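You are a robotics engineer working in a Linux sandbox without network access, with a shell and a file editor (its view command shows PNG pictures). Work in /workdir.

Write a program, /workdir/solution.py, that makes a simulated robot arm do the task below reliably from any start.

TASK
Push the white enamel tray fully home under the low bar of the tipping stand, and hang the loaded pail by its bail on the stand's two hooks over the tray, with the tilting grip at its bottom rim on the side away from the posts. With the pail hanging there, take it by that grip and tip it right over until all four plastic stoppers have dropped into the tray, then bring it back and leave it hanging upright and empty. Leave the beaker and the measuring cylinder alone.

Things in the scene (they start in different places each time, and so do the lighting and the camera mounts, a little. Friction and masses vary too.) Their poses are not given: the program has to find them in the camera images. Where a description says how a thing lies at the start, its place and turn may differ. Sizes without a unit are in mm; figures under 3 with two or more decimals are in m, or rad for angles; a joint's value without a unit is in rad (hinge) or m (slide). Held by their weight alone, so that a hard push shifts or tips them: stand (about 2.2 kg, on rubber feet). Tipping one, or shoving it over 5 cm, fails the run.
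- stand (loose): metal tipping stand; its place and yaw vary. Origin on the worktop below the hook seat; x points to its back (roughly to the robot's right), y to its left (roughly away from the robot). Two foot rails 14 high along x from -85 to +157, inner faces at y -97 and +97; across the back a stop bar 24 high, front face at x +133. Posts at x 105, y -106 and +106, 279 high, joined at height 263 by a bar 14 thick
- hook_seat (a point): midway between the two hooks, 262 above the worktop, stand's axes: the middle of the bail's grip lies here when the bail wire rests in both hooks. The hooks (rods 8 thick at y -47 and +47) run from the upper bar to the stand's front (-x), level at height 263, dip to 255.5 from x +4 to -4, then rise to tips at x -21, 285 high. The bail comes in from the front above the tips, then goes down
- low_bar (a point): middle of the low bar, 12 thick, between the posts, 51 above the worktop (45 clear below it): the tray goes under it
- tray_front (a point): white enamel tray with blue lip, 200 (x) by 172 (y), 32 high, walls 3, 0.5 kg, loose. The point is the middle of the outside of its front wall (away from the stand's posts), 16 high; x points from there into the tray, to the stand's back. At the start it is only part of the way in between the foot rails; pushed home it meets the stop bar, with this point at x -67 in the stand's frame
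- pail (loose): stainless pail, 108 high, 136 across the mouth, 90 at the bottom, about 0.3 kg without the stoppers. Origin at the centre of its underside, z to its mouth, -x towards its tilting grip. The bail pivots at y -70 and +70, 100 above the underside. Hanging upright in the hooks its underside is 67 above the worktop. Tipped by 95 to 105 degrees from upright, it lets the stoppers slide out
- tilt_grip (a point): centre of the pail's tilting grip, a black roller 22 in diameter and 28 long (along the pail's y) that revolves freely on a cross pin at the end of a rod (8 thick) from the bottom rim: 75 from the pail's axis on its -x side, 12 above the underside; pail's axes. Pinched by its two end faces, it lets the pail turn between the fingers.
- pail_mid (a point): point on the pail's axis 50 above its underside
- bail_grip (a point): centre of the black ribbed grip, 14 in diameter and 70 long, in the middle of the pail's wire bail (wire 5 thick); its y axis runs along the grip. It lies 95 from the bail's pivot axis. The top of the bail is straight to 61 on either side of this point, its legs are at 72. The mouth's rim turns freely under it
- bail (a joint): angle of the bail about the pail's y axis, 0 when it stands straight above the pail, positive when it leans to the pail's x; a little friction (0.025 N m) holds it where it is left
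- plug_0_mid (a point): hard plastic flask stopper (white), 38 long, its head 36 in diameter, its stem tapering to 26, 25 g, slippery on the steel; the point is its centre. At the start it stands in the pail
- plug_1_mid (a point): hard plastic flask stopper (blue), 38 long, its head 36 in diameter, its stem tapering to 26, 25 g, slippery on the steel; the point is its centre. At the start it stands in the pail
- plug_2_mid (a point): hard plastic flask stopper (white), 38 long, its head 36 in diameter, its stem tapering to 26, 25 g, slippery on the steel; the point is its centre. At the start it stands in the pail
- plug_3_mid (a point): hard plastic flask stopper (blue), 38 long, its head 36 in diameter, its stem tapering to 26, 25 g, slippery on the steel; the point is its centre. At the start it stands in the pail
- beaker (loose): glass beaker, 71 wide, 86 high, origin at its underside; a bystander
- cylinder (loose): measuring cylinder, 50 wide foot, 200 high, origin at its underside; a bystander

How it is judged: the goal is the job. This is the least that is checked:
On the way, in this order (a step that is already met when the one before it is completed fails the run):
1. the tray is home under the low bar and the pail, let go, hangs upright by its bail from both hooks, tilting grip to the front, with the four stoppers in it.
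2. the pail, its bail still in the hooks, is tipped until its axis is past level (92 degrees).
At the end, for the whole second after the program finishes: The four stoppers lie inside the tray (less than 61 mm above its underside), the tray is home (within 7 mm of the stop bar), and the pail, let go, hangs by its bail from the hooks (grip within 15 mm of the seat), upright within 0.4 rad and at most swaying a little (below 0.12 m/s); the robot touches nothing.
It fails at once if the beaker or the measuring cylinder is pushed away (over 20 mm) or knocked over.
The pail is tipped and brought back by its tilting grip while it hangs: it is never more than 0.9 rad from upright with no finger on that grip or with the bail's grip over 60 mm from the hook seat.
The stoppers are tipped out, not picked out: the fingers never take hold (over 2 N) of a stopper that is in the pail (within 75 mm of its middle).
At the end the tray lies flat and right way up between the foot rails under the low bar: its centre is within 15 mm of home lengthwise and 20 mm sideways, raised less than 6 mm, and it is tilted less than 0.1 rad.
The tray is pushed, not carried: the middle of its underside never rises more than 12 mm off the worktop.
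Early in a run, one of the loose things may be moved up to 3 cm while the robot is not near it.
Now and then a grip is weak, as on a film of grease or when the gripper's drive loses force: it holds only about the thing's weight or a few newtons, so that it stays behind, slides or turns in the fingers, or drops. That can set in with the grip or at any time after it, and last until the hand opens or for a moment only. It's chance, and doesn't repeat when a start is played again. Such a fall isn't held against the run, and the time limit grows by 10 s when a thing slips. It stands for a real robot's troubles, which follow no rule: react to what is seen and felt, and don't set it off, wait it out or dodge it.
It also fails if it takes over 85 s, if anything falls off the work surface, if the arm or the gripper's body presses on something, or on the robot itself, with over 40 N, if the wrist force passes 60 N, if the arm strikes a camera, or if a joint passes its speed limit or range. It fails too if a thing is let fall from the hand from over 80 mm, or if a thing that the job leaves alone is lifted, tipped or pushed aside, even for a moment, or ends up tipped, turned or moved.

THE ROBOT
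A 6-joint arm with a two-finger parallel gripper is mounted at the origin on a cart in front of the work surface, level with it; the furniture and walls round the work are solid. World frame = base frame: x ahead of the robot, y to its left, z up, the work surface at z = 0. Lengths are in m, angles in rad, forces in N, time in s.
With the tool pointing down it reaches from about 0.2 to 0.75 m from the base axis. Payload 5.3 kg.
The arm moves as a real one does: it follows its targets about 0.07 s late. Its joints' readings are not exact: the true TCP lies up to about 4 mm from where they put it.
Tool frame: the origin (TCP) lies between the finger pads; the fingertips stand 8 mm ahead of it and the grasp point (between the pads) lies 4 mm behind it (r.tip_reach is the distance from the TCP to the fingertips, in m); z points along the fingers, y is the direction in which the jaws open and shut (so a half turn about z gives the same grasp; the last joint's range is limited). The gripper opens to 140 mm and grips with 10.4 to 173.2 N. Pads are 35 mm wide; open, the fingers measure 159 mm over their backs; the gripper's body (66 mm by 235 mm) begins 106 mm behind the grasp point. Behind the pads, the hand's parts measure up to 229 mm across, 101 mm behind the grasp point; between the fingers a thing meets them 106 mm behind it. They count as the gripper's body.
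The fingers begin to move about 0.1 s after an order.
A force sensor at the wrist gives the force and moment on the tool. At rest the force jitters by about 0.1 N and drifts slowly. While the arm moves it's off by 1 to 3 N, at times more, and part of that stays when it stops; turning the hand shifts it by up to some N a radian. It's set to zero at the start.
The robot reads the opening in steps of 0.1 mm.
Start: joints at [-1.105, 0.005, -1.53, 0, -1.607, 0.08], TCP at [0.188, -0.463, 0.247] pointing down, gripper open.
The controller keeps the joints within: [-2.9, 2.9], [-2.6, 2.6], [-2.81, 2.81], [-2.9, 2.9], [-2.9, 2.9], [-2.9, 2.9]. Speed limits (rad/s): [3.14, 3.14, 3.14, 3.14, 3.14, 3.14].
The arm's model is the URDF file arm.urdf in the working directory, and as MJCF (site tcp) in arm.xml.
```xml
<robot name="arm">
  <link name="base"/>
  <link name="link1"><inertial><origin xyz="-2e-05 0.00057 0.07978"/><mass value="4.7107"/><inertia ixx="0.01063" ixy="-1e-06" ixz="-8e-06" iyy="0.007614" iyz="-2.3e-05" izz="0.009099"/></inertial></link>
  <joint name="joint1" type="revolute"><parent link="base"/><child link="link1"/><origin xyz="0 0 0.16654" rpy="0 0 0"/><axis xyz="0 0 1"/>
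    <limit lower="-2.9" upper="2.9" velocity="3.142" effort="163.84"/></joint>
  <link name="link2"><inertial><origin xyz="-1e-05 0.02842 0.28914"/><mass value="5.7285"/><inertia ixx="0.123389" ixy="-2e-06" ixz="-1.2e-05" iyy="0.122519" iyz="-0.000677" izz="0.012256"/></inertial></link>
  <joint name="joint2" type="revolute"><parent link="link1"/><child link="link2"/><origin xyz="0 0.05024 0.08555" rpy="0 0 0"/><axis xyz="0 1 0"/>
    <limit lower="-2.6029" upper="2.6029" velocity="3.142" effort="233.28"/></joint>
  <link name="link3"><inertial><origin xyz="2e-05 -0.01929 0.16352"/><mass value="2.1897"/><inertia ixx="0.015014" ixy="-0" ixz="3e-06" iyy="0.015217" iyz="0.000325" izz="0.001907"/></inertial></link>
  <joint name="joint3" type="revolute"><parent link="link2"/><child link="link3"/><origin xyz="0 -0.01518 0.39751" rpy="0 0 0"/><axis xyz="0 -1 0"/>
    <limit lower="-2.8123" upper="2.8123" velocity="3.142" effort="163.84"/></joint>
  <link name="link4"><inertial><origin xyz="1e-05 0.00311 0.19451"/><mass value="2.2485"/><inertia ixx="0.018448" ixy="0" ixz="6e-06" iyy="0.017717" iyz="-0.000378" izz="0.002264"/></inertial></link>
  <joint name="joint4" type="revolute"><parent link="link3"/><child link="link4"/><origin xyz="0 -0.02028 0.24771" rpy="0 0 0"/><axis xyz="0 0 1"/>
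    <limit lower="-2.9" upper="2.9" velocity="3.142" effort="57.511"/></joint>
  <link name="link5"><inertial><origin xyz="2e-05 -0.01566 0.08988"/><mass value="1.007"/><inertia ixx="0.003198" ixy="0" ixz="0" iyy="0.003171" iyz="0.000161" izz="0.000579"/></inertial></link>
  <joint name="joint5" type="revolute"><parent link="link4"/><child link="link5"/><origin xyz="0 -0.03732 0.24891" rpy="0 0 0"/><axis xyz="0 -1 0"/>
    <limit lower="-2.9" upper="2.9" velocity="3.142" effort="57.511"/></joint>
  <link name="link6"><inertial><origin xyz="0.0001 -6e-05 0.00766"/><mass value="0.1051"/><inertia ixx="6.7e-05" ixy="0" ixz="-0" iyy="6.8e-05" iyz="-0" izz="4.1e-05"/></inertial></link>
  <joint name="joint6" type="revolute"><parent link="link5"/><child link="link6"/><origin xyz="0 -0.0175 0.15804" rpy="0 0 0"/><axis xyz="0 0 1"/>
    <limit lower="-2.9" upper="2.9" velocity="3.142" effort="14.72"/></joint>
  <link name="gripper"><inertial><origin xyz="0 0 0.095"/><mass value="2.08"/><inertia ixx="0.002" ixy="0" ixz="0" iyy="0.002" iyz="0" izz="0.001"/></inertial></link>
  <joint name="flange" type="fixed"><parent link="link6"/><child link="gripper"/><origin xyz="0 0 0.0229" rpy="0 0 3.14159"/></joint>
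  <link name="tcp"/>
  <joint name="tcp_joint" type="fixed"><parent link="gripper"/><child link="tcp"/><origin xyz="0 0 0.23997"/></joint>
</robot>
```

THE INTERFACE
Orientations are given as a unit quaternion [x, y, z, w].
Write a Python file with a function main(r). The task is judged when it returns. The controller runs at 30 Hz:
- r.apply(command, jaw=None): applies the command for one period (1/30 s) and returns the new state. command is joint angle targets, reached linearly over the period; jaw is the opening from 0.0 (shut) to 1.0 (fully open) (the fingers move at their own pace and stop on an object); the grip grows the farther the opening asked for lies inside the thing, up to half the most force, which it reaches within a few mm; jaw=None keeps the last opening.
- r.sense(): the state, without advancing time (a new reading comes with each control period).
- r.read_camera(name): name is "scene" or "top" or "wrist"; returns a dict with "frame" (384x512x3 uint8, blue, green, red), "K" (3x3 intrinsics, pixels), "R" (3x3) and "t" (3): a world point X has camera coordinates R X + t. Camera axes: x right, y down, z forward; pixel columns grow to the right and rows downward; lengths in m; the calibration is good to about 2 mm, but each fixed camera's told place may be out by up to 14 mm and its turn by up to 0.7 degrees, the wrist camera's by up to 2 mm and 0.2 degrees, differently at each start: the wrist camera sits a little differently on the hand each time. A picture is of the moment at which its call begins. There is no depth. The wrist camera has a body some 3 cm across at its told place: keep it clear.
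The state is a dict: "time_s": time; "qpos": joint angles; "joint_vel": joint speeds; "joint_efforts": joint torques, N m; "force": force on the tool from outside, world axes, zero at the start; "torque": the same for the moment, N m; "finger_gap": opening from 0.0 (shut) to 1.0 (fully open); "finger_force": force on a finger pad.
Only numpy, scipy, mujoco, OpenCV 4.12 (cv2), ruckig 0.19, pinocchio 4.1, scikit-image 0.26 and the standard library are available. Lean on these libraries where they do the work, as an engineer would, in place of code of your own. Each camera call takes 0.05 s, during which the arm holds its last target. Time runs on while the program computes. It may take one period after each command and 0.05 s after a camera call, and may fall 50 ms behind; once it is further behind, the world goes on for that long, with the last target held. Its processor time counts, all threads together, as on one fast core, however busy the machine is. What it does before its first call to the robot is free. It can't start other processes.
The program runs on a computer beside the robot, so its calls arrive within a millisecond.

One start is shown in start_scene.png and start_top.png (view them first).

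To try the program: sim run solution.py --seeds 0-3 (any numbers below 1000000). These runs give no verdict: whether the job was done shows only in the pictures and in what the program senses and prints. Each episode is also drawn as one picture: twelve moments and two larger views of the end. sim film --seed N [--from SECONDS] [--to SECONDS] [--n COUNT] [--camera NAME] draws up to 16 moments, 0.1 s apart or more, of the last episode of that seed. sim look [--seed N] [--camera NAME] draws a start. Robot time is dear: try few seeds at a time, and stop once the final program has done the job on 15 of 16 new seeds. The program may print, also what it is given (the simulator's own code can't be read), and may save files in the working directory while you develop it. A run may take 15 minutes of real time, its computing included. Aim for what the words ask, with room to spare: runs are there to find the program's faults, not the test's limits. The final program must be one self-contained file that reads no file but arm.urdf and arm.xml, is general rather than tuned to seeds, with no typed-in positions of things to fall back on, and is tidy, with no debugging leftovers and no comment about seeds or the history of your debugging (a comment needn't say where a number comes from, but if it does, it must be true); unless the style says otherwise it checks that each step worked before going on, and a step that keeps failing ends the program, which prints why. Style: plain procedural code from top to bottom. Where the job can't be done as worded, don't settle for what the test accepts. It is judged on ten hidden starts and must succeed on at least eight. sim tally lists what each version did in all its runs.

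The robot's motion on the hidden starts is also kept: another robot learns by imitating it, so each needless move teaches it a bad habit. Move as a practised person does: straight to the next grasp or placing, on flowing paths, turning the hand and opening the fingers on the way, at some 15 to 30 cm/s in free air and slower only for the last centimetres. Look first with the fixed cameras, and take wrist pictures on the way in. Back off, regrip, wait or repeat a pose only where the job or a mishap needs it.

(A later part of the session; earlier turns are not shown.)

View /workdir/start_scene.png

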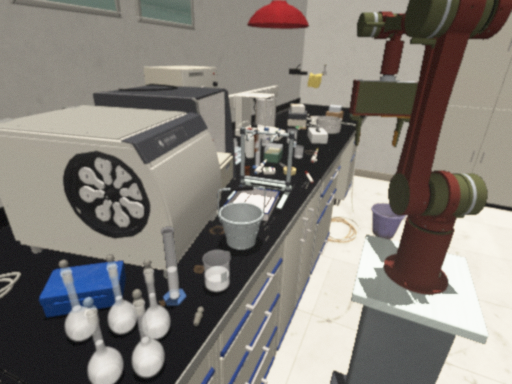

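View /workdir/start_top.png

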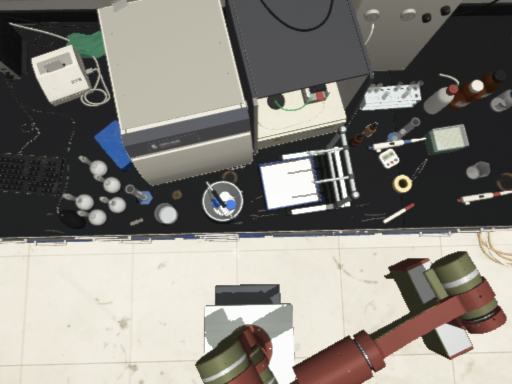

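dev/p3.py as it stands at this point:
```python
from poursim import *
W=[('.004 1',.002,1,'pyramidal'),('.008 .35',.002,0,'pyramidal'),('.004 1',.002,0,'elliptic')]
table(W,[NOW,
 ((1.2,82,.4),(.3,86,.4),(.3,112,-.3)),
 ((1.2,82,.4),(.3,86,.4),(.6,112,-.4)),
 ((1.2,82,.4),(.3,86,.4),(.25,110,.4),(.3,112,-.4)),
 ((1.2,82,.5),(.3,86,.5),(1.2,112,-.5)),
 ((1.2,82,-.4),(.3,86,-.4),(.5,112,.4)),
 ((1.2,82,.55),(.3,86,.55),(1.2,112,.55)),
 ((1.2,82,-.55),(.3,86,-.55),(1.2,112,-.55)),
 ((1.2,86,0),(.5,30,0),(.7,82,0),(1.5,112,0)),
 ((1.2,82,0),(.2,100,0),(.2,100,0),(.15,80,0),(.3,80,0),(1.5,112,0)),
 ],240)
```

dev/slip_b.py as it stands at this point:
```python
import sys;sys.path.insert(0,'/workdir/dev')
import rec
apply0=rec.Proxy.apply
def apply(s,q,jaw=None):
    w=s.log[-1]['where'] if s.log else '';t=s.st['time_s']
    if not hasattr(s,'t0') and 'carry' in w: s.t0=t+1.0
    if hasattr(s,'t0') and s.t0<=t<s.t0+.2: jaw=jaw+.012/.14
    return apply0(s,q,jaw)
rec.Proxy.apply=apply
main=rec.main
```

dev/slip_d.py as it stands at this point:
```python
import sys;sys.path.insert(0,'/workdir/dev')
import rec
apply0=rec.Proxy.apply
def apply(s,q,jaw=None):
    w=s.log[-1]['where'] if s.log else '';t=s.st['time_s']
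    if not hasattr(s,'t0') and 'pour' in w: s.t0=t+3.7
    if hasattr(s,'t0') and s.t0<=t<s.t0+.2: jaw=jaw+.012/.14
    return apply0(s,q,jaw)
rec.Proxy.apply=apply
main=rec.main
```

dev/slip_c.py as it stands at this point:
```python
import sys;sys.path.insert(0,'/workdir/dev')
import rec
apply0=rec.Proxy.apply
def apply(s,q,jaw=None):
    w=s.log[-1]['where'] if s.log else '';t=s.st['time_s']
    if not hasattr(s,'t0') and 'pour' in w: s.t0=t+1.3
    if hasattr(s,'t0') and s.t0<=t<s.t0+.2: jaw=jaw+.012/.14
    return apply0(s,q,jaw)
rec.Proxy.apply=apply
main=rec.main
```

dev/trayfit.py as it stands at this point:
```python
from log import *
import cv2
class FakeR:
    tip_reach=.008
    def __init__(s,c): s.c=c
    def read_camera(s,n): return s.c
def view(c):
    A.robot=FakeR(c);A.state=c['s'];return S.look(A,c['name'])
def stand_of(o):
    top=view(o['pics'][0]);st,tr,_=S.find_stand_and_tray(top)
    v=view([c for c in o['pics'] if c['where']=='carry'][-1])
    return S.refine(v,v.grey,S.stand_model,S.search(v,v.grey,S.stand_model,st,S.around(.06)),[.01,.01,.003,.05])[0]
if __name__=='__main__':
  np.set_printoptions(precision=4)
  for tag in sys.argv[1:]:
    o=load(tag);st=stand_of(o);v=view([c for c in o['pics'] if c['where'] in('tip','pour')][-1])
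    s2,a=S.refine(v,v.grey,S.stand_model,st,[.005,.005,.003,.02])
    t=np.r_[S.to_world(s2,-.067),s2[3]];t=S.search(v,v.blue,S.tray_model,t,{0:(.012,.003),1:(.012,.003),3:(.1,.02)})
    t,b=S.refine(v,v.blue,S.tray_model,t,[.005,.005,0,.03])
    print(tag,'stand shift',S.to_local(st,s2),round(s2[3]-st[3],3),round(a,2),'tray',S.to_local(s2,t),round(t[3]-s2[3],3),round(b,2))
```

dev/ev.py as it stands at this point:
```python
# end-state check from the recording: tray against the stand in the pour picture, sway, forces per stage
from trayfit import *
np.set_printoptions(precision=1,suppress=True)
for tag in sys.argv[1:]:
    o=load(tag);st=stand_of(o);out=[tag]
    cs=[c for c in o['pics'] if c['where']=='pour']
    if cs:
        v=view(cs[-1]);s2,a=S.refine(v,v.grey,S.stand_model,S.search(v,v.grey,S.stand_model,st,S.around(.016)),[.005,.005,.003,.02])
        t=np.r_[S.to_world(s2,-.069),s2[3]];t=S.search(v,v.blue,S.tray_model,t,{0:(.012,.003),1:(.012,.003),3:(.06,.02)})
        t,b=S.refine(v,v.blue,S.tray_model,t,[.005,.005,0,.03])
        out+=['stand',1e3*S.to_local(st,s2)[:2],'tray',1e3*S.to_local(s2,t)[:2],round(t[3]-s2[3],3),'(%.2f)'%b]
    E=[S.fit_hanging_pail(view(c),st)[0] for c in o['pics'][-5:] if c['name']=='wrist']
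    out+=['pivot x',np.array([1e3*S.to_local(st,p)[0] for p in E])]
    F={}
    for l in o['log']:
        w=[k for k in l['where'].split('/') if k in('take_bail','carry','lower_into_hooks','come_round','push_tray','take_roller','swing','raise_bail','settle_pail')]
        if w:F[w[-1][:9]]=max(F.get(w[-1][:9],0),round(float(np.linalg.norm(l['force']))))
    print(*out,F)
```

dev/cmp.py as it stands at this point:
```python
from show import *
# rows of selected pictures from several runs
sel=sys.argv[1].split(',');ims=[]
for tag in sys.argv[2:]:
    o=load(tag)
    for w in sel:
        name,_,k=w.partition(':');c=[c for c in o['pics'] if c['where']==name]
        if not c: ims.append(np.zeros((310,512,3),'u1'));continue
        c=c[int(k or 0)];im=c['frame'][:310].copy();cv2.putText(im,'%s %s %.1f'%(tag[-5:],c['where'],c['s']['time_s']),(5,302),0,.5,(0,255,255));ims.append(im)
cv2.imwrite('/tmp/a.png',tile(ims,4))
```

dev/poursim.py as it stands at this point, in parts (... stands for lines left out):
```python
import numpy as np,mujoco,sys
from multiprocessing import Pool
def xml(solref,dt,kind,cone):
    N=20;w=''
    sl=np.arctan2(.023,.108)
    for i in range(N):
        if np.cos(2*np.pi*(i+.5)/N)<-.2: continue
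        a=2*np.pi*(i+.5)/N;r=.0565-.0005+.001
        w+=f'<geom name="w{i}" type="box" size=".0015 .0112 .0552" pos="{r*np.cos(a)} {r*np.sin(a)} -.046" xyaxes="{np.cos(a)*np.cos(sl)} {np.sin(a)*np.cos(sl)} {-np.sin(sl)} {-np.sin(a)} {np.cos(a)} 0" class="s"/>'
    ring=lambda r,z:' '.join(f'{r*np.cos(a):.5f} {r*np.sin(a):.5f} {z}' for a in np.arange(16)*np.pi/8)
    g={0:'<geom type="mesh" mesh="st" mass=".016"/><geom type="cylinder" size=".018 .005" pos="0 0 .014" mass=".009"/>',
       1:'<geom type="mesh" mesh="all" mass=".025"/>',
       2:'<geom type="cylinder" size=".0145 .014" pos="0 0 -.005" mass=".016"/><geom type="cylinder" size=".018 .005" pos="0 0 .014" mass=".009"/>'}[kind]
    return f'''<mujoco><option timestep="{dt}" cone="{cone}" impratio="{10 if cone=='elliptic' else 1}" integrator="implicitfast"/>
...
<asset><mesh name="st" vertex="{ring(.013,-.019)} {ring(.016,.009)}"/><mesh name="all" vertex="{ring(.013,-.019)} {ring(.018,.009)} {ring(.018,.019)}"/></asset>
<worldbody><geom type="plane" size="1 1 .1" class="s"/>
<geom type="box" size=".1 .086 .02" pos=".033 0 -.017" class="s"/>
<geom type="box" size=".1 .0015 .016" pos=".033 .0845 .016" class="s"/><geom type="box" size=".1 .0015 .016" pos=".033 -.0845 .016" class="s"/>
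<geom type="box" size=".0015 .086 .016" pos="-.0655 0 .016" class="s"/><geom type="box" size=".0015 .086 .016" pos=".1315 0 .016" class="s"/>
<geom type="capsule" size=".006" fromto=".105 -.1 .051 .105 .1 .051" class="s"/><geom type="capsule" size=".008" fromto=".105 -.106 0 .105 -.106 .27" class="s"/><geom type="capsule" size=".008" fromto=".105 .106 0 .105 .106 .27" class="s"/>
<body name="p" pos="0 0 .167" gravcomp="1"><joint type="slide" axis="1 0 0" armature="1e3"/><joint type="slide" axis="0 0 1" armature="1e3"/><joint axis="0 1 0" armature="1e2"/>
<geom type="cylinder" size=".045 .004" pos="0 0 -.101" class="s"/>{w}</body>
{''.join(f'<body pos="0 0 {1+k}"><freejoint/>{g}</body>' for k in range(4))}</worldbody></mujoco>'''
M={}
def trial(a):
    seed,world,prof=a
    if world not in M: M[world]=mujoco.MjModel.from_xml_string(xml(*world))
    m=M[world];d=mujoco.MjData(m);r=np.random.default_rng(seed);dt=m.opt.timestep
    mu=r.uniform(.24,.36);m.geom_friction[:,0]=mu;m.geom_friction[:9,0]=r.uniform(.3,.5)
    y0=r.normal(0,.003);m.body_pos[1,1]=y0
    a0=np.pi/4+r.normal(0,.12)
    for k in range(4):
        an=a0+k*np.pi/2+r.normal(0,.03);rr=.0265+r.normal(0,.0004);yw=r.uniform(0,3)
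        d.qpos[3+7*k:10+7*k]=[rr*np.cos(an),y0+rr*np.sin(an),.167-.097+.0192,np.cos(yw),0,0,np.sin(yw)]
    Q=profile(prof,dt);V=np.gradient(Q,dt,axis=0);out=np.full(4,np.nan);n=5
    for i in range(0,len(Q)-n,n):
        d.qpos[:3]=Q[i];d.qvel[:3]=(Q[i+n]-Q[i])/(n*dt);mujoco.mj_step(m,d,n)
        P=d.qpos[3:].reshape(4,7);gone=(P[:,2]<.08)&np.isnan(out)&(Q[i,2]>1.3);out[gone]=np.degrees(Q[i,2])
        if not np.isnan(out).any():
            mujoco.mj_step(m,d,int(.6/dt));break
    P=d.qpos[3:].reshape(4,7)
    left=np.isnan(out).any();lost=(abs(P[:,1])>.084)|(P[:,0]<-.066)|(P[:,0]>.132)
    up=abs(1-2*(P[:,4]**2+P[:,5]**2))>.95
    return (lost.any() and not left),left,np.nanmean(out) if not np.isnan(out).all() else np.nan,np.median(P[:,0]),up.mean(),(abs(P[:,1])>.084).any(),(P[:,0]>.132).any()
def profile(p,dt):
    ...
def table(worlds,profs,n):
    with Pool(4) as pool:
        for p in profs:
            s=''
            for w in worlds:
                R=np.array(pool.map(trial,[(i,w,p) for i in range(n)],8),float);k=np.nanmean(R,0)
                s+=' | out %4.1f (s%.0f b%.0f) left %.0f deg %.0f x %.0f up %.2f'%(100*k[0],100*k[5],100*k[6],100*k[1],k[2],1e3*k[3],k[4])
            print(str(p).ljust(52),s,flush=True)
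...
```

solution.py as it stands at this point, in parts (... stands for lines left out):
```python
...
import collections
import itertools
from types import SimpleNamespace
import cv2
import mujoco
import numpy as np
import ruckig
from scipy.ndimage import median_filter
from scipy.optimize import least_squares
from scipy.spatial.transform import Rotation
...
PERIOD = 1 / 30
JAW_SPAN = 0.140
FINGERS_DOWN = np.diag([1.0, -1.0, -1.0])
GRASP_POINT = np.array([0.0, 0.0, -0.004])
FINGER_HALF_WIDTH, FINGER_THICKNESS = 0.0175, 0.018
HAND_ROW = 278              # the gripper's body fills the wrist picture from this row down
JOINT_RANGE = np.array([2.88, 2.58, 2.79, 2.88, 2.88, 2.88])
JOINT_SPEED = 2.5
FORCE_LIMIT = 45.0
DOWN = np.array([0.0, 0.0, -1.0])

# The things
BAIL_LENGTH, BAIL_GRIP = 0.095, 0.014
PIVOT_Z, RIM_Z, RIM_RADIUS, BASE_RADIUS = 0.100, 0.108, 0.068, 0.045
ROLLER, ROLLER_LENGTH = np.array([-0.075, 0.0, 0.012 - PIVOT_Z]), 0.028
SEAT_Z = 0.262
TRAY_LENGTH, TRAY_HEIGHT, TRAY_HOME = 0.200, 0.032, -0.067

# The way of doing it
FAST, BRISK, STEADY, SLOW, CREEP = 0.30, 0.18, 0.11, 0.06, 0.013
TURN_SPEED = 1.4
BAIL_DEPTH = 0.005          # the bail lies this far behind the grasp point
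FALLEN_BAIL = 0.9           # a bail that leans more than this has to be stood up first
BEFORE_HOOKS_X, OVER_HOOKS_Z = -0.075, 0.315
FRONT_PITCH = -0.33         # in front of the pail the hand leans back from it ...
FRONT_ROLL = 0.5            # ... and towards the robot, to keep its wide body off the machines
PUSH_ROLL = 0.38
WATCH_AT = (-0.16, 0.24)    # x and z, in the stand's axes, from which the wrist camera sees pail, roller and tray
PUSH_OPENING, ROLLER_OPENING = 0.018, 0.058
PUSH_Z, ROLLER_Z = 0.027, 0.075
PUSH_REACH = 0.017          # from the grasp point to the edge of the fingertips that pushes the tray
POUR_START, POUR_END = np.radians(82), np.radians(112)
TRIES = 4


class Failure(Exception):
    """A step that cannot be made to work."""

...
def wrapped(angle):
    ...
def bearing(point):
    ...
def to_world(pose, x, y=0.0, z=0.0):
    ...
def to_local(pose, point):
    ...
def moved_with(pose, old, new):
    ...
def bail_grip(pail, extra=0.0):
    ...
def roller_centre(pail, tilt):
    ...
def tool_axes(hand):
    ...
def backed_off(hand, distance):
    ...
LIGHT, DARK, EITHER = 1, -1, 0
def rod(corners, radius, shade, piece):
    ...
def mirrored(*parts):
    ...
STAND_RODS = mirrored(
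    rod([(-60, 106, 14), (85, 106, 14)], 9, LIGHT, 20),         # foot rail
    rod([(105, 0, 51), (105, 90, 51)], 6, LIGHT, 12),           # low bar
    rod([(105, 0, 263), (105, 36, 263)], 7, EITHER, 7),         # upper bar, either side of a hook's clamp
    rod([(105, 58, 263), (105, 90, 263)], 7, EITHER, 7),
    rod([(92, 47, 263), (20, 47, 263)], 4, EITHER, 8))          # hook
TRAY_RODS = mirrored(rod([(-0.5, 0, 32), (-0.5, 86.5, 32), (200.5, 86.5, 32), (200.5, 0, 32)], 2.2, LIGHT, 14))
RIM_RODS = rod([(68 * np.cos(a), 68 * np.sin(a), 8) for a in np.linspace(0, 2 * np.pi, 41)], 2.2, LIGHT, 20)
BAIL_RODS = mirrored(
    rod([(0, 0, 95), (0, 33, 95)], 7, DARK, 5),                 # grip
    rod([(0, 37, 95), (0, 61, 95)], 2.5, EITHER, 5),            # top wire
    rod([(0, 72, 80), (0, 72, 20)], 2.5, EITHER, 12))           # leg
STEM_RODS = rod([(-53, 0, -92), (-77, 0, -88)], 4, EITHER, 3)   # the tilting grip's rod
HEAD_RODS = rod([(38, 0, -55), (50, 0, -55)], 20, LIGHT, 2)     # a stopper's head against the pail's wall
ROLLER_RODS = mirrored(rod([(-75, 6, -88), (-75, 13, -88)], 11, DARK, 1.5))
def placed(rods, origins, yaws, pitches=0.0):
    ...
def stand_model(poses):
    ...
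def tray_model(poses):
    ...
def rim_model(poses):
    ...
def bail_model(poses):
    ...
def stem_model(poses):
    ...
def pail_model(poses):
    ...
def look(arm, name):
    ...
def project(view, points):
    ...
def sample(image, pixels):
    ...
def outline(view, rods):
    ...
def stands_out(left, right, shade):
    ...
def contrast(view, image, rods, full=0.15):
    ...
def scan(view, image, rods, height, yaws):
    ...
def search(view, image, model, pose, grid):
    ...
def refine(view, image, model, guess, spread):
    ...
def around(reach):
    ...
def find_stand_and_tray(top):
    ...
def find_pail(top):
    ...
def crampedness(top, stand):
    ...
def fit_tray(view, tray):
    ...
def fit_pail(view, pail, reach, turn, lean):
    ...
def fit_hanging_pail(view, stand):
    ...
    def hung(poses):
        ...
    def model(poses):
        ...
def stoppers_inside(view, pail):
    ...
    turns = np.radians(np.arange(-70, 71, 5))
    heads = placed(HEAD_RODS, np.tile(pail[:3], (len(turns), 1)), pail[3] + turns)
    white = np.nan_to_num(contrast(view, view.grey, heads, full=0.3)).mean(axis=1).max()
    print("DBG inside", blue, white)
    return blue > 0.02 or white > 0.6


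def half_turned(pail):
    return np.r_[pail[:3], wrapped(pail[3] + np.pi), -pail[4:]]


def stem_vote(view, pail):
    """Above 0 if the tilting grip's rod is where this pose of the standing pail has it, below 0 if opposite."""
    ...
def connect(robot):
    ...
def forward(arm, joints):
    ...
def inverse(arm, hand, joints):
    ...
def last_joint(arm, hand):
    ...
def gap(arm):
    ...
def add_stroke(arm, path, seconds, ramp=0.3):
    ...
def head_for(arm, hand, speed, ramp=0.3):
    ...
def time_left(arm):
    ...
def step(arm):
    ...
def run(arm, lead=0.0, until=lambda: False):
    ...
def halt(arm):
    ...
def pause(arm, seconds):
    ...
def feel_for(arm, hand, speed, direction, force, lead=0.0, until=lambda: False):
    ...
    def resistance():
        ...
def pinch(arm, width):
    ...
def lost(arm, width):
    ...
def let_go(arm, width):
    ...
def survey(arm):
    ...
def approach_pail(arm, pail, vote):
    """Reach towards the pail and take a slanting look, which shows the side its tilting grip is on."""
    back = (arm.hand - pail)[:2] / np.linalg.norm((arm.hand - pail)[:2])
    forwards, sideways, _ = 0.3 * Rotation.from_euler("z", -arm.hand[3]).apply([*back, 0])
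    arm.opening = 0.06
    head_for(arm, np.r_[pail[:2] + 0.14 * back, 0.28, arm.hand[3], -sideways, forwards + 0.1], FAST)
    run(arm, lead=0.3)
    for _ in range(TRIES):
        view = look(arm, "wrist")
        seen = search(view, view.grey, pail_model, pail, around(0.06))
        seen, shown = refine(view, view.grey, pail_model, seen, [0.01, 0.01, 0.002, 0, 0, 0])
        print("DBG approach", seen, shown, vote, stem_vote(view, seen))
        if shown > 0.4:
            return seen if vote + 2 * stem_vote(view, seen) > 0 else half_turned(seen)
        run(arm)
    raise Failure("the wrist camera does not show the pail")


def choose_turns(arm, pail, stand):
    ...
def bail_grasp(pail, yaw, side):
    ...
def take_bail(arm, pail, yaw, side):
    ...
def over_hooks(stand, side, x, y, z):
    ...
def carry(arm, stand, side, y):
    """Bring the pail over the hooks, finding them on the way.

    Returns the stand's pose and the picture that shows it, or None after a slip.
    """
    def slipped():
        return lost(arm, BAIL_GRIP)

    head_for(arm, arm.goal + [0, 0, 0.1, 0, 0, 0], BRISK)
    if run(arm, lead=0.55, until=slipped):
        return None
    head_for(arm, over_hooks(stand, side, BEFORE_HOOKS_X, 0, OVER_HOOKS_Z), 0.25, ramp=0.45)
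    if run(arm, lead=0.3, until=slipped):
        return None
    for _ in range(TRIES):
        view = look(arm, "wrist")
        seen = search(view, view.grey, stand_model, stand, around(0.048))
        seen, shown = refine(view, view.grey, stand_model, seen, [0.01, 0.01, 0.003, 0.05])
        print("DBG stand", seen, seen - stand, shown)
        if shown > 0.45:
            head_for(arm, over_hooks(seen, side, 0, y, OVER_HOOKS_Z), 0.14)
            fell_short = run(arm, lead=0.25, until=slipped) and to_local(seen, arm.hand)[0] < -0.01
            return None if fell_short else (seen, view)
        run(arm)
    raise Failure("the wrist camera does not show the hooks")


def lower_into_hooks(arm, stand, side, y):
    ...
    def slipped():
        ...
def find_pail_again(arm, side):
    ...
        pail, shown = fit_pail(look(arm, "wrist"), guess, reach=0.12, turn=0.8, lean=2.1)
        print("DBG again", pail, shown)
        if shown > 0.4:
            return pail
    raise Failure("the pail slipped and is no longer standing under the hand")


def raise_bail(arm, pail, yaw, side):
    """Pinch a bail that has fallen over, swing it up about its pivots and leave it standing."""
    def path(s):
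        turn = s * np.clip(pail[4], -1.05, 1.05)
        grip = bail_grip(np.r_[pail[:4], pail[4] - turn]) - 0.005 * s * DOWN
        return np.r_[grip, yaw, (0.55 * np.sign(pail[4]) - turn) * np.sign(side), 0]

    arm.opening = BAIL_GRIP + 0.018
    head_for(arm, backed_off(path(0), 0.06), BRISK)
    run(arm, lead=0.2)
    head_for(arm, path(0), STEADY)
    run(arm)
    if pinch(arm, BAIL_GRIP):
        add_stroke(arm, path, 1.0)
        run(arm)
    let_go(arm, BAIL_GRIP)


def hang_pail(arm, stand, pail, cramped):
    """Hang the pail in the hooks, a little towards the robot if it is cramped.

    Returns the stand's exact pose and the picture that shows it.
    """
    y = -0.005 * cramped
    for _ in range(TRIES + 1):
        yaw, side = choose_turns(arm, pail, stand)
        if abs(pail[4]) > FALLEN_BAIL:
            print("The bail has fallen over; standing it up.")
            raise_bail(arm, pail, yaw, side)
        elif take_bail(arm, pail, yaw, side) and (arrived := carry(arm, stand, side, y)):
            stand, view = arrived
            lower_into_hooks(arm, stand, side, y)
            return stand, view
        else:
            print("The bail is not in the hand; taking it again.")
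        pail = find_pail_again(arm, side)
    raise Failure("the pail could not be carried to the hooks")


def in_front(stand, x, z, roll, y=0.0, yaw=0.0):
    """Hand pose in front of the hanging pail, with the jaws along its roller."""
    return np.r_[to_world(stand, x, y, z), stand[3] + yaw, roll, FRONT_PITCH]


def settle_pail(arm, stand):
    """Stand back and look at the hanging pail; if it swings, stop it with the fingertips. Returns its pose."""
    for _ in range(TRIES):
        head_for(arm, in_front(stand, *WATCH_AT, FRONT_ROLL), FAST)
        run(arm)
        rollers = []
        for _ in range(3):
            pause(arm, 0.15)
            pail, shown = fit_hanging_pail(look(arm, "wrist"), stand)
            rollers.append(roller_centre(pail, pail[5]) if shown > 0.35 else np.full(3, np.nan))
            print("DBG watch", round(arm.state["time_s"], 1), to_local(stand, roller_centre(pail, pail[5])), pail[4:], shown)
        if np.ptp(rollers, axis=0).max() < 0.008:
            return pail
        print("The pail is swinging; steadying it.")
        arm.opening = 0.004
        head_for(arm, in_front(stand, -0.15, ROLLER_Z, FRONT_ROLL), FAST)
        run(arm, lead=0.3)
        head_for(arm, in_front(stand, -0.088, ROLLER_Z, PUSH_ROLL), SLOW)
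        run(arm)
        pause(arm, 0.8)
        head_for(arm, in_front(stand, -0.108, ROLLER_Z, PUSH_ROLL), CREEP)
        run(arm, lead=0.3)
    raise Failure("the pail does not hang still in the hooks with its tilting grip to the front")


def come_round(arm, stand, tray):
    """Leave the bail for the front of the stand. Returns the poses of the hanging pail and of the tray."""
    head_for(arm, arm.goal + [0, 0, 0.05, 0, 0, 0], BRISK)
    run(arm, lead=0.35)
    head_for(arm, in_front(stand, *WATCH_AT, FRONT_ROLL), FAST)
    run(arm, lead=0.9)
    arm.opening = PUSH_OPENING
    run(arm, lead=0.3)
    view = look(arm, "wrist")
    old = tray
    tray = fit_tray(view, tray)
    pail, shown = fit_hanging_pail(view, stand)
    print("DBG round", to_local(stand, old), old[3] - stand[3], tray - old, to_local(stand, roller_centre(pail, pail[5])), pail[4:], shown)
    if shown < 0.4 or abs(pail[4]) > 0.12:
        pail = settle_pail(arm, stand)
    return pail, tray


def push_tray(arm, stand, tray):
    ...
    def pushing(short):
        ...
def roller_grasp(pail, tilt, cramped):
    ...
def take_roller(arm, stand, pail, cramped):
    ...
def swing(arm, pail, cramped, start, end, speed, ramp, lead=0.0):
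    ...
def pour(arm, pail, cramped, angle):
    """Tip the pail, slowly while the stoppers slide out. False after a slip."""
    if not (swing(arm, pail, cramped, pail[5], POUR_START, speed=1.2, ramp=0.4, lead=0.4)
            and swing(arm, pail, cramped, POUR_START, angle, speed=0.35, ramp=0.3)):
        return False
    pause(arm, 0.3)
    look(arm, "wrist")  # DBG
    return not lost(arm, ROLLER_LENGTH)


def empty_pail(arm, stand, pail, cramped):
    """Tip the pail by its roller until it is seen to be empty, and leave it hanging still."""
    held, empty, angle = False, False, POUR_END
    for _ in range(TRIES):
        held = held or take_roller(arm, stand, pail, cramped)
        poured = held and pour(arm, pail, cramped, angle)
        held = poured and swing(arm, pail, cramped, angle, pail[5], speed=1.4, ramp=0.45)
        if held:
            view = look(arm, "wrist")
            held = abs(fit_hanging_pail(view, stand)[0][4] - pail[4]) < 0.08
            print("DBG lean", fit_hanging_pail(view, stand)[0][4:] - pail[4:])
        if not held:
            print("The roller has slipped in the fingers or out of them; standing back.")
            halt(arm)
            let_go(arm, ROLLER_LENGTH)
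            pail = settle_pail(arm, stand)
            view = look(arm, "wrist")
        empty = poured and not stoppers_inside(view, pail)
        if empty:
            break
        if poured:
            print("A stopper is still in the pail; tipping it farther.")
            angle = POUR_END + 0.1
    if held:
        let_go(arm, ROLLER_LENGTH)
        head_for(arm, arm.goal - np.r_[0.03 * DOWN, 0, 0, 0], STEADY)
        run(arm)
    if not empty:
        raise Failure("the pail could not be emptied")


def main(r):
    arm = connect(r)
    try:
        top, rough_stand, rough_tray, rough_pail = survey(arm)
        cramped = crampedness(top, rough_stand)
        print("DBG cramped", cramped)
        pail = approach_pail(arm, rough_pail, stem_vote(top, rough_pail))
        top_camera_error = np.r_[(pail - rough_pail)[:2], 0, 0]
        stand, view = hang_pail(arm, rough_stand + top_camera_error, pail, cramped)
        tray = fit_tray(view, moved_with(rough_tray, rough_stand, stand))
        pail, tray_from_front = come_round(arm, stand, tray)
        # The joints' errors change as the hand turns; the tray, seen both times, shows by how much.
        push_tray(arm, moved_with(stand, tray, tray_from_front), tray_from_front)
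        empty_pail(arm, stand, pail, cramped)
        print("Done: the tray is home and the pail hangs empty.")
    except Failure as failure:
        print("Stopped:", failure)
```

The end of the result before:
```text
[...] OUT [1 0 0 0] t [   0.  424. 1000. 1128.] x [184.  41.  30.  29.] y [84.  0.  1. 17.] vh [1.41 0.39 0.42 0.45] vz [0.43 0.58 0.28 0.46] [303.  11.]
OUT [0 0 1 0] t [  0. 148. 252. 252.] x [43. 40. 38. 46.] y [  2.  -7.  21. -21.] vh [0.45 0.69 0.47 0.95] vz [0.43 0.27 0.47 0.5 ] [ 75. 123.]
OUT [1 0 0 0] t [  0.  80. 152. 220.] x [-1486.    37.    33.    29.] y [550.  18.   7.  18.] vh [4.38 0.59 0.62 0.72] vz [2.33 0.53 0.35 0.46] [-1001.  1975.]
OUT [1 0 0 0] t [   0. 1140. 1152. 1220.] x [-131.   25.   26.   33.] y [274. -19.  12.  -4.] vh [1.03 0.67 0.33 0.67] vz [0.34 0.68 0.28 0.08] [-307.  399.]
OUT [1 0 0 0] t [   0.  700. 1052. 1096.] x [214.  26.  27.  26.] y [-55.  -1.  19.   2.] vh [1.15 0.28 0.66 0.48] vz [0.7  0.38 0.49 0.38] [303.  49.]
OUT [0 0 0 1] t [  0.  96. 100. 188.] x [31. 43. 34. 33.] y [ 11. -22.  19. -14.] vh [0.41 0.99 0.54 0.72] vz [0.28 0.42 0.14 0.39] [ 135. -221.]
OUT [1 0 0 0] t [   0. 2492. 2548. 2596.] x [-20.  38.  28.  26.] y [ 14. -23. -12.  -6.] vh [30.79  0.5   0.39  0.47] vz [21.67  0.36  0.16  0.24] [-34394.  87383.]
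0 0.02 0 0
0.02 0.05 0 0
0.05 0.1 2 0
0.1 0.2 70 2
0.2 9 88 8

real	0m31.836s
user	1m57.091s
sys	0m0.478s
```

```bash
cd /workdir/dev && python3 - <<'E'
s=open('poursim.py').read()
s=s.replace("r=.0565-.0005+.001","r=.0565-.001+.004").replace('size=".0015 .0112 .0552"','size=".004 .0112 .0552"').replace("<-.2: continue","<-.5: continue")
s=s.replace('<geom type="cylinder" size=".045 .004" pos="0 0 -.101" class="s"/>','<geom type="box" size=".045 .048 .006" pos="0 0 -.103" class="s"/>')
s=s.replace("gone=(P[:,2]<.08)&np.isnan(out)&(Q[i,2]>1.3)","""
        if Q[i,2]<1.3 and np.isnan(out).all() and (np.linalg.norm(P[:,:3]-[Q[i,0],0,.167+Q[i,1]],axis=1)>.11).any(): return (np.nan,)*7
        gone=(P[:,2]<.08)&np.isnan(out)&(Q[i,2]>1.3)""").replace("4,7);\n","4,7)\n").replace("if Q[i,2]<1.3 and np.isnan(out).all()","if np.isnan(out).all() and Q[i,2]<1.35")
s=s.replace("s+=' | out %4.1f (s%.0f b%.0f) left %.0f deg %.0f x %.0f up %.2f'%(100*k[0],100*k[5],100*k[6],100*k[1],k[2],1e3*k[3],k[4])","s+=' | out %4.1f (s%.0f b%.0f) left %.0f x %.0f bad %d'%(100*k[0],100*k[5],100*k[6],100*k[1],1e3*k[3],np.isnan(R[:,0]).sum())")
s=s.replace("print(str(p).ljust(52),s","print(s,str(p).replace(' ','')")
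open('poursim.py','w').write(s)
E
cat > p3.py <<'E'
from poursim import *
W=[('.004 1',.002,0,'elliptic'),('.008 .35',.002,0,'pyramidal')]
table(W,[NOW,(((82,1.2),(112,.12)),0),(((82,1.2),(115,.7)),0),(((120,1.2),),0),(((82,1.2),(112,.35)),-.25),(((40,1.2),(82,.35),(112,.35)),0),
 ((1.2,82,.3),(.3,86,.3),(.3,112,-.3)),
 ((1.2,82,.3),(.3,86,.3),(1.2,112,-.5)),
 ((1.2,86,0),(.5,30,0),(.7,82,0),(1.5,112,0)),
 ],600)
E
time python3 p3.py
```

```text
 | out  1.0 (s0 b1) left 0 x 65 bad 3 | out  1.0 (s1 b1) left 0 x 71 bad 5 (((82,1.2),(112,0.35)),0)
 | out  1.3 (s1 b0) left 0 x 64 bad 3 | out  0.5 (s0 b0) left 0 x 60 bad 5 (((82,1.2),(112,0.12)),0)
 | out  1.0 (s0 b1) left 0 x 66 bad 3 | out  2.4 (s2 b1) left 0 x 70 bad 5 (((82,1.2),(115,0.7)),0)
 | out  2.3 (s2 b1) left 0 x 65 bad 3 | out  8.4 (s7 b3) left 0 x 65 bad 5 (((120,1.2),),0)
 | out  0.7 (s1 b0) left 0 x 55 bad 6 | out  1.7 (s2 b1) left 0 x 67 bad 2 (((82,1.2),(112,0.35)),-0.25)
 | out  0.5 (s0 b0) left 0 x 66 bad 2 | out  0.2 (s0 b0) left 0 x 73 bad 2 (((40,1.2),(82,0.35),(112,0.35)),0)
 | out  1.2 (s1 b0) left 0 x 42 bad 5 | out  2.9 (s2 b1) left 0 x 52 bad 7 ((1.2,82,0.3),(0.3,86,0.3),(0.3,112,-0.3))
 | out  0.5 (s1 b0) left 0 x 44 bad 5 | out  0.8 (s1 b0) left 0 x 63 bad 7 ((1.2,82,0.3),(0.3,86,0.3),(1.2,112,-0.5))
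 | out  0.7 (s1 b0) left 0 x 65 bad 9 | out  3.5 (s3 b1) left 0 x 71 bad 4 ((1.2,86,0),(0.5,30,0),(0.7,82,0),(1.5,112,0))

real	16m27.590s
user	64m7.173s
sys	0m0.738s
```

```bash
cd /workdir/dev && cat > p3.py <<'E'
from poursim import *
W=[('.004 1',.002,1,'elliptic'),('.008 .22',.002,0,'elliptic'),('.008 .3',.002,2,'elliptic')]
table(W,[NOW,(((40,1.2),(112,.35)),0),(((35,1.2),(85,.6),(112,.35)),0),(((35,1.2),(85,.6),(112,.2)),0),(((85,.7),(112,.25)),0),(((35,1.2),(85,.6),(112,.25)),-.2)],600)
E
time python3 p3.py
```

```text
 | out  1.0 (s0 b1) left 0 x 65 bad 0 | out  7.9 (s7 b1) left 0 x 50 bad 8 | out  5.1 (s5 b1) left 0 x 58 bad 12 (((82,1.2),(112,0.35)),0)
 | out  2.2 (s0 b2) left 0 x 66 bad 0 | out  6.8 (s5 b3) left 0 x 51 bad 8 | out  3.9 (s3 b1) left 0 x 59 bad 15 (((40,1.2),(112,0.35)),0)
 | out  2.2 (s1 b2) left 0 x 66 bad 0 | out  9.8 (s8 b2) left 0 x 48 bad 8 | out  4.1 (s4 b1) left 0 x 59 bad 16 (((35,1.2),(85,0.6),(112,0.35)),0)
 | out  1.3 (s1 b0) left 0 x 65 bad 0 | out  4.9 (s4 b2) left 0 x 46 bad 8 | out  2.1 (s2 b0) left 0 x 58 bad 16 (((35,1.2),(85,0.6),(112,0.2)),0)
 | out  0.8 (s0 b1) left 0 x 66 bad 0 | out  7.8 (s6 b2) left 0 x 49 bad 12 | out  3.6 (s3 b1) left 0 x 58 bad 10 (((85,0.7),(112,0.25)),0)
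 | out  0.5 (s0 b0) left 0 x 59 bad 0 | out  7.7 (s7 b1) left 0 x 47 bad 5 | out  3.7 (s4 b0) left 0 x 56 bad 7 (((35,1.2),(85,0.6),(112,0.25)),-0.2)

real	26m16.368s
user	102m36.594s
sys	0m0.703s
```

```bash
cd /workdir && python3 - <<'E'
s=open('solution.py').read()
def rep(a,b):
    global s
    assert s.count(a)==1,(s.count(a),a)
    s=s.replace(a,b)
rep("np.radians(82), np.radians(112)","np.radians(90), np.radians(109)")
rep("speed=0.35, ramp=0.3","speed=0.16, ramp=0.3")
rep('''"""Tip the pail, slowly while the stoppers slide out. False after a slip."""''','''"""Tip the pail, slowly at the end so that the stoppers do not fall in a heap. False after a slip."""''')
rep("angle = POUR_END + 0.1","angle = POUR_END + 0.15")
rep("TRAY_LENGTH, TRAY_HEIGHT, TRAY_HOME = 0.200, 0.032, -0.067","TRAY_LENGTH, TRAY_WIDTH, TRAY_HEIGHT, TRAY_HOME = 0.200, 0.172, 0.032, -0.067")
rep('''def half_turned(''','''def stoppers_astray(before, after, stand):
    """Whether a stopper has turned up beside the tray between two of the top camera's pictures."""
    change = np.maximum(after.grey - before.grey, after.blue - before.blue)
    spots = cv2.morphologyEx((change > 0.35).astype(np.uint8), cv2.MORPH_OPEN, np.ones((4, 4)))
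    corners = [to_world(stand, *corner) for corner in itertools.product(
        (TRAY_HOME, TRAY_HOME + TRAY_LENGTH), (-TRAY_WIDTH / 2, TRAY_WIDTH / 2), (0, 2 * TRAY_HEIGHT))]
    cv2.fillConvexPoly(spots, cv2.convexHull(project(after, np.array(corners))[0].astype(np.int32)), 0)
    print("DBG astray", spots.sum())
    return spots.sum() > 20


def half_turned(''')
rep("held, empty, angle = False, False, POUR_END","held = empty = spilt = False\n    angle = POUR_END")
rep("        poured = held and pour(",'        before = look(arm, "top")\n        poured = held and pour(')
rep('''        if held:
            view = look(arm, "wrist")
''','''        if held:
            spilt = spilt or stoppers_astray(before, look(arm, "top"), stand)
            view = look(arm, "wrist")
''')
rep('''        raise Failure("the pail could not be emptied")
''','''        raise Failure("the pail could not be emptied")
    if spilt:
        raise Failure("a stopper has bounced out of the tray")
''')
open('solution.py','w').write(s)
E
cd dev; cat > p3.py <<'E'
from poursim import *
W=[('.008 .22',.002,0,'elliptic'),('.008 .3',.002,2,'elliptic')]
table(W,[(((90,1.2),(109,.16)),0),(((84,1.2),(109,.16)),0),(((90,1.2),(109,.08)),0)],600)
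E
cat slip_b.py | tail -6; cd ..; (sim run dev/slip_b.py --seeds 31 > /tmp/r31.txt 2>&1 & sim run dev/slip_d.py --seeds 33 > /tmp/r33.txt 2>&1 & sim run dev/slip_c.py --seeds 34 > /tmp/r34.txt 2>&1 & wait); cat /tmp/r31.txt /tmp/r33.txt /tmp/r34.txt; cd dev; nohup python3 p3.py > /tmp/p3.txt 2>&1 &
```

```text
    w=s.log[-1]['where'] if s.log else '';t=s.st['time_s']
    if not hasattr(s,'t0') and 'carry' in w: s.t0=t+1.0
    if hasattr(s,'t0') and s.t0<=t<s.t0+.2: jaw=jaw+.012/.14
    return apply0(s,q,jaw)
rec.Proxy.apply=apply
main=rec.main
seed 31: ran (9.52 s, 0.14 s of it while the program computed)
  peaks (forces smoothed over 0.04 s; joint_speed as a share of its limit): {'wrist_N': 6.1, 'joint_speed': 0.78}
  printed:
    DBG cramped 0.0
    DBG approach [ 0.5248  0.0359  0.1004 -0.5796 -0.3604  0.    ] 0.8456794120169975 1.7893683 2.6880875
    DBG take [ 0.5234  0.0343  0.1013 -0.5776 -0.3499  0.    ] 0.8672770363943917
    The bail is not in the hand; taking it again.
    DBG again [ 0.5147 -0.0321  0.1026 -1.0397 -1.8718  0.    ] 0.46932208153509325
    The bail has fallen over; standing it up.
    Stopped: the arm cannot reach the next pose
    rec 27132658767 t 7.4
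seed 31 drawn, picture: /workdir/pics/film_50_31.png
1 run
seed 33: ran (40.68 s, 0.26 s of it while the program computed)
  peaks (forces smoothed over 0.04 s; joint_speed as a share of its limit): {'wrist_N': 10.16, 'joint_speed': 0.77}
  printed:
    DBG cramped 0.0
    DBG approach [ 0.4694  0.1054  0.1004  1.2836 -0.1578  0.    ] 0.8319560032264859 0.920956 -1.7288759
    DBG take [ 0.4677  0.1036  0.1004 -1.8437  0.1656 -0.    ] 0.7543523515973772
    DBG stand [ 0.5695 -0.2867  0.0015 -1.3756] [-0.0019  0.0011  0.0015  0.0021] 0.8696197
    DBG seat 0.2604166666666667 [-1.1797 -0.3246 -0.1285]
    DBG round [-0.1387 -0.0013  0.    ] 0.002152556589740673 [ 0.0015 -0.0019  0.     -0.0081] [-0.0669 -0.0004  0.0745] [-0.0289 -0.0596] 0.76344866
    DBG home False True 0.001449999999999993 -10.878430418540475 0.9574740641150616
    The roller has slipped in the fingers or out of them; standing back.
    DBG watch 21.5 [-0.102   0.0014  0.0893] [0.1879 0.1102] 0.47199932
    DBG watch 21.7 [-0.0894  0.0044  0.1064] [-0.0916  0.3072] 0.2789199
    DBG watch 21.8 [-0.0896  0.0043  0.1087] [-0.1042  0.3299] 0.30089977
    The pail is swinging; steadying it.
    DBG watch 27.8 [-0.0631  0.001   0.0721] [-0.0362 -0.0927] 0.76767117
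    DBG watch 28.0 [-0.0631  0.0011  0.072 ] [-0.0363 -0.0923] 0.7720913
    DBG watch 28.2 [-0.0631  0.001   0.0721] [-0.0359 -0.0931] 0.7693527
    DBG astray 0
    DBG lean [-0.0245 -0.0051]
    DBG inside 0.0 0.08161014
    Done: the tray is home and the pail hangs empty.
    rec 27132399679 t 38.5
seed 33 drawn, picture: /workdir/pics/film_51_33.png
1 run
seed 34: ran (37.82 s, 0.12 s of it while the program computed)
  peaks (forces smoothed over 0.04 s; joint_speed as a share of its limit): {'wrist_N': 8.79, 'joint_speed': 0.76}
  printed:
    DBG cramped 0.0
    DBG approach [ 0.5162  0.028   0.0993 -1.055   0.003   0.    ] 0.48440462748209634 0.20183021 2.7086225
    DBG take [ 0.5107  0.0224  0.1014 -0.988   0.028   0.    ] 0.7045831952776228
    DBG stand [ 0.5611 -0.2156  0.0027 -1.2546] [-0.0061 -0.0043  0.0027  0.0022] 0.8904118
    DBG seat 0.26085 [-0.8032 -0.2325  2.5287]
    DBG round [-0.1418  0.0012  0.    ] 0.0256049999979997 [ 0.0039  0.0007  0.     -0.0021] [-0.0712  0.0036  0.0752] [-0.0018 -0.04  ] 0.8170431
    DBG home False True -0.00028333333333335764 -8.805513586984583 2.275847817109344
    The roller has slipped in the fingers or out of them; standing back.
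    DBG watch 18.6 [-0.0933  0.0057  0.0829] [0.1401 0.0587] 0.37503773
    DBG watch 18.7 [-0.0882  0.0064  0.0739] [ 0.2571 -0.1192] 0.30229416
    DBG watch 18.9 [-0.071   0.0054  0.0731] [ 0.0165 -0.0612] 0.67906266
    The pail is swinging; steadying it.
    DBG watch 24.9 [-0.0615  0.0059  0.0681] [-0.0193 -0.1262] 0.8107468
    DBG watch 25.1 [-0.0616  0.0058  0.0684] [-0.0179 -0.1262] 0.8107615
    DBG watch 25.2 [-0.0617  0.0059  0.0683] [-0.0196 -0.1238] 0.8190019
    DBG astray 0
    DBG lean [-0.0231 -0.0071]
    DBG inside 0.0 0.20667817
    Done: the tray is home and the pail hangs empty.
    rec 27133084156 t 35.7
seed 34 drawn, picture: /workdir/pics/film_52_34.png
1 run
```

```bash
cd /workdir/dev; python3 - <<'E'
from trayfit import *
o=load('27132658767')
for l in o['log'][-45:-14:3]: print(round(l['time_s'],2),l['q'],gp(l['q']),l['where'][:30])
E
python3 ev.py 27132399679 27133084156; python3 cmp.py approach_pail,pour:-1,empty_pail:-1,main:1 27132399679 27133084156
```

View /tmp/a.png

```text
6.36 [-0.12  0.17 -1.24  0.   -1.73  2.52] [ 0.55 -0.11  0.31] hang_pail/find_pail_again/paus
6.51 [-0.12  0.17 -1.24 -0.   -1.73  2.52] [ 0.55 -0.11  0.31] hang_pail/raise_bail/run/step/
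6.61 [-0.12  0.16 -1.25 -0.   -1.73  2.53] [ 0.55 -0.11  0.31] hang_pail/raise_bail/run/step/
6.71 [-0.1   0.15 -1.28 -0.01 -1.71  2.54] [ 0.55 -0.1   0.3 ] hang_pail/raise_bail/run/step/
6.81 [-0.07  0.11 -1.34 -0.04 -1.67  2.57] [ 0.54 -0.09  0.29] hang_pail/raise_bail/run/step/
6.91 [-0.03  0.07 -1.41 -0.07 -1.62  2.61] [ 0.54 -0.08  0.28] hang_pail/raise_bail/run/step/
7.01 [ 0.02  0.03 -1.49 -0.1  -1.58  2.66] [ 0.53 -0.07  0.27] hang_pail/raise_bail/run/step/
7.11 [ 0.07 -0.01 -1.56 -0.13 -1.53  2.71] [ 0.52 -0.06  0.26] hang_pail/raise_bail/run/step/
7.21 [ 0.13 -0.05 -1.63 -0.17 -1.5   2.77] [ 0.52 -0.05  0.25] hang_pail/raise_bail/run/step/
7.31 [ 0.18 -0.08 -1.69 -0.21 -1.46  2.83] [ 0.51 -0.03  0.23] hang_pail/raise_bail/run/step/
7.56 [ 0.22 -0.1  -1.73 -0.24 -1.44  2.87] [ 0.51 -0.03  0.23] apply
27132399679 stand [2.1 0.1] tray [-68.8  -2.2] 0.0 (0.51) pivot x [5.  5.  5.1 5.1 5. ] {'take_bail': 3, 'carry': 8, 'lower_int': 7, 'come_roun': 4, 'push_tray': 12, 'take_roll': 5, 'swing': 4, 'settle_pa': 5}
27133084156 stand [-13.    3.9] tray [-56.9   0.6] -0.004 (0.52) pivot x [ 0.1  0.4  0.8 14.1 14.8] {'take_bail': 2, 'carry': 8, 'lower_int': 6, 'come_roun': 5, 'push_tray': 10, 'take_roll': 5, 'swing': 3, 'settle_pa': 5}
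```

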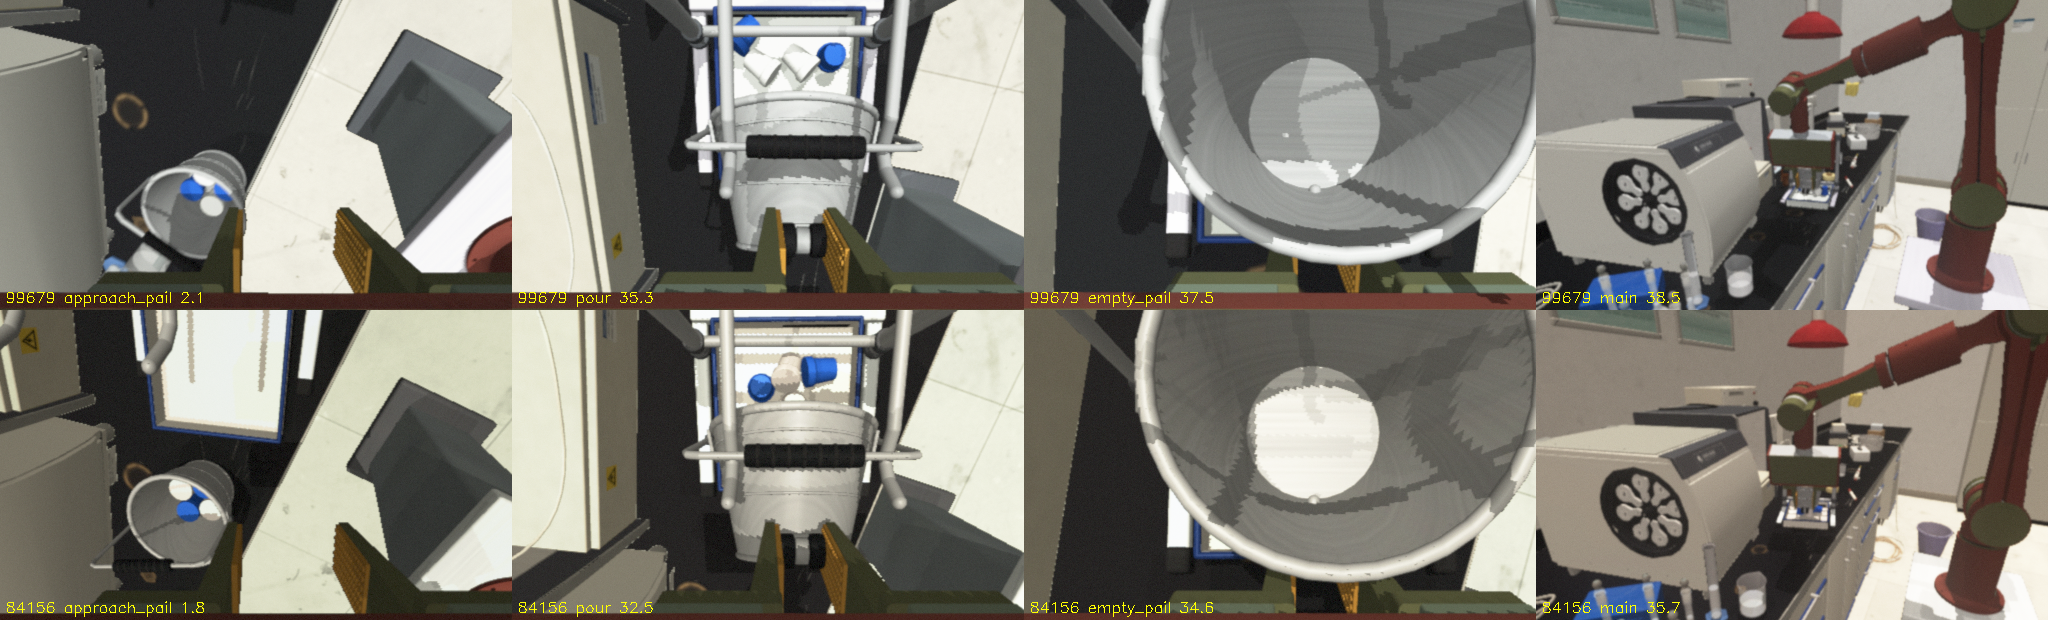

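```bash
cd /workdir && python3 - <<'E'
s=open('solution.py').read()
def rep(a,b):
    global s
    assert s.count(a)==1,(s.count(a),a)
    s=s.replace(a,b)
rep('''def raise_bail(arm, pail, yaw, side):
    """Pinch a bail that has fallen over, swing it up about its pivots and leave it standing."""
''','''def raise_bail(arm, pail):
    """Pinch a fallen bail, swing it up about its pivots and let go. Returns the hand's yaw from the pail's."""
    side = np.copysign(np.pi / 2, wrapped(bearing(pail) - pail[3]))
    yaw = bearing(pail) + wrapped(pail[3] + side - bearing(pail))

''')
rep('''        add_stroke(arm, path, 1.0)
        run(arm)
    let_go(arm, BAIL_GRIP)
''','''        add_stroke(arm, path, 1.0)
        run(arm)
    let_go(arm, BAIL_GRIP)
    return side
''')
rep("            raise_bail(arm, pail, yaw, side)","            side = raise_bail(arm, pail)")
rep('''            held = abs(fit_hanging_pail(view, stand)[0][4] - pail[4]) < 0.08
            print("DBG lean", fit_hanging_pail(view, stand)[0][4:] - pail[4:])
''','''            rim = search(view, view.grey, rim_model, pail, around(0.028))
            held = abs(to_local(pail, rim)[0]) < 0.01
            print("DBG rim", to_local(pail, rim))
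''')
open('solution.py','w').write(s)
E
cd dev; python3 - <<'E'
from trayfit import *
np.set_printoptions(precision=1)
for f in sorted(glob.glob('/workdir/data/run_*.pkl')):
    o=load(f[-15:-4]);cs=[c for c in o['pics'] if c['where']=='empty_pail' and c['name']=='wrist'];r=[c for c in o['pics'] if c['where'] in('come_round','settle_pail')]
    if not cs or not r: continue
    st=stand_of(o);p,a=S.fit_hanging_pail(view(r[-1]),st);v=view(cs[-1])
    print(f[-15:-4],round(a,2),[1e3*S.to_local(p,S.search(v,v.grey,S.rim_model,np.r_[S.to_world(p,dx),p[3:]],S.around(.028)))[:2] for dx in(0,.013,-.014)])
E
cd ..; sim run dev/slip_b.py --seeds 31
```

```text
19685929741 0.84 [array([ 3.9, -0.8]), array([ 4.3, -2.2]), array([ 6.4, -0.3])]
19686238570 0.74 [array([ 7.9, -1.2]), array([9. , 0.6]), array([6.4, 1. ])]
19686328765 0.57 [array([ 4. , -0.6]), array([5.1, 1.2]), array([6.4, 0.9])]
19686337710 0.71 [array([8.8, 1.6]), array([9.2, 1.1]), array([7.5, 2. ])]
19867116841 0.79 [array([ 3.9, -0.9]), array([5.2, 1.9]), array([2.5, 0.2])]
19867395627 0.82 [array([ 3.7, -1.4]), array([ 4.1, -1. ]), array([3.8, 1.9])]
19867612462 0.69 [array([ 3.9, -0.8]), array([5.1, 1.5]), array([6.4, 0.1])]
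21465183200 0.63 [array([0., 0.]), array([ 0.4, -0. ]), array([-1.4,  0. ])]
21915142680 0.73 [array([0., 0.]), array([ 0.4, -0.3]), array([-1.4,  0.3])]
21915142957 0.6 [array([0., 0.]), array([1.2, 2.1]), array([-1.5,  1.8])]
21915153654 0.84 [array([0., 0.]), array([-2.6,  3.4]), array([-1.4,  1.4])]
23043994439 0.65 [array([1.2, 3.8]), array([5.4, 2.4]), array([-0.2,  4.1])]
23044120867 0.75 [array([4.8, 3. ]), array([1.3, 2.7]), array([2.5, 0.4])]
27132399679 0.77 [array([ 3.9, -0.8]), array([5.1, 1.5]), array([2.5, 0.8])]
27133084156 0.82 [array([5. , 2.6]), array([5.4, 2.5]), array([3.7, 2.6])]
seed 31: stopped at 7.74 s: the arm or the gripper's body pressed on something with over 40 N (gripper body/arm wrist3 on spectrometer_c0) (7.74 s, 0.09 s of it while the program computed)
  peaks (forces smoothed over 0.04 s; joint_speed as a share of its limit): {'wrist_N': 45.34, 'joint_speed': 0.78}
  printed:
    DBG cramped 0.0
    DBG approach [ 0.5247  0.0356  0.1007 -0.5796 -0.3604  0.    ] 0.841858941155511 1.7893683 2.7778294
    DBG take [ 0.5235  0.0344  0.1014 -0.5773 -0.3506  0.    ] 0.8805809565952846
    The bail is not in the hand; taking it again.
    DBG again [ 0.516  -0.0324  0.1056 -1.056  -1.8713  0.    ] 0.49428635835647583
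    The bail has fallen over; standing it up.
    Stopped: the hand ran into something
    rec 27347193024 t 7.7
seed 31 drawn, picture: /workdir/pics/film_53_31.png
1 run
```

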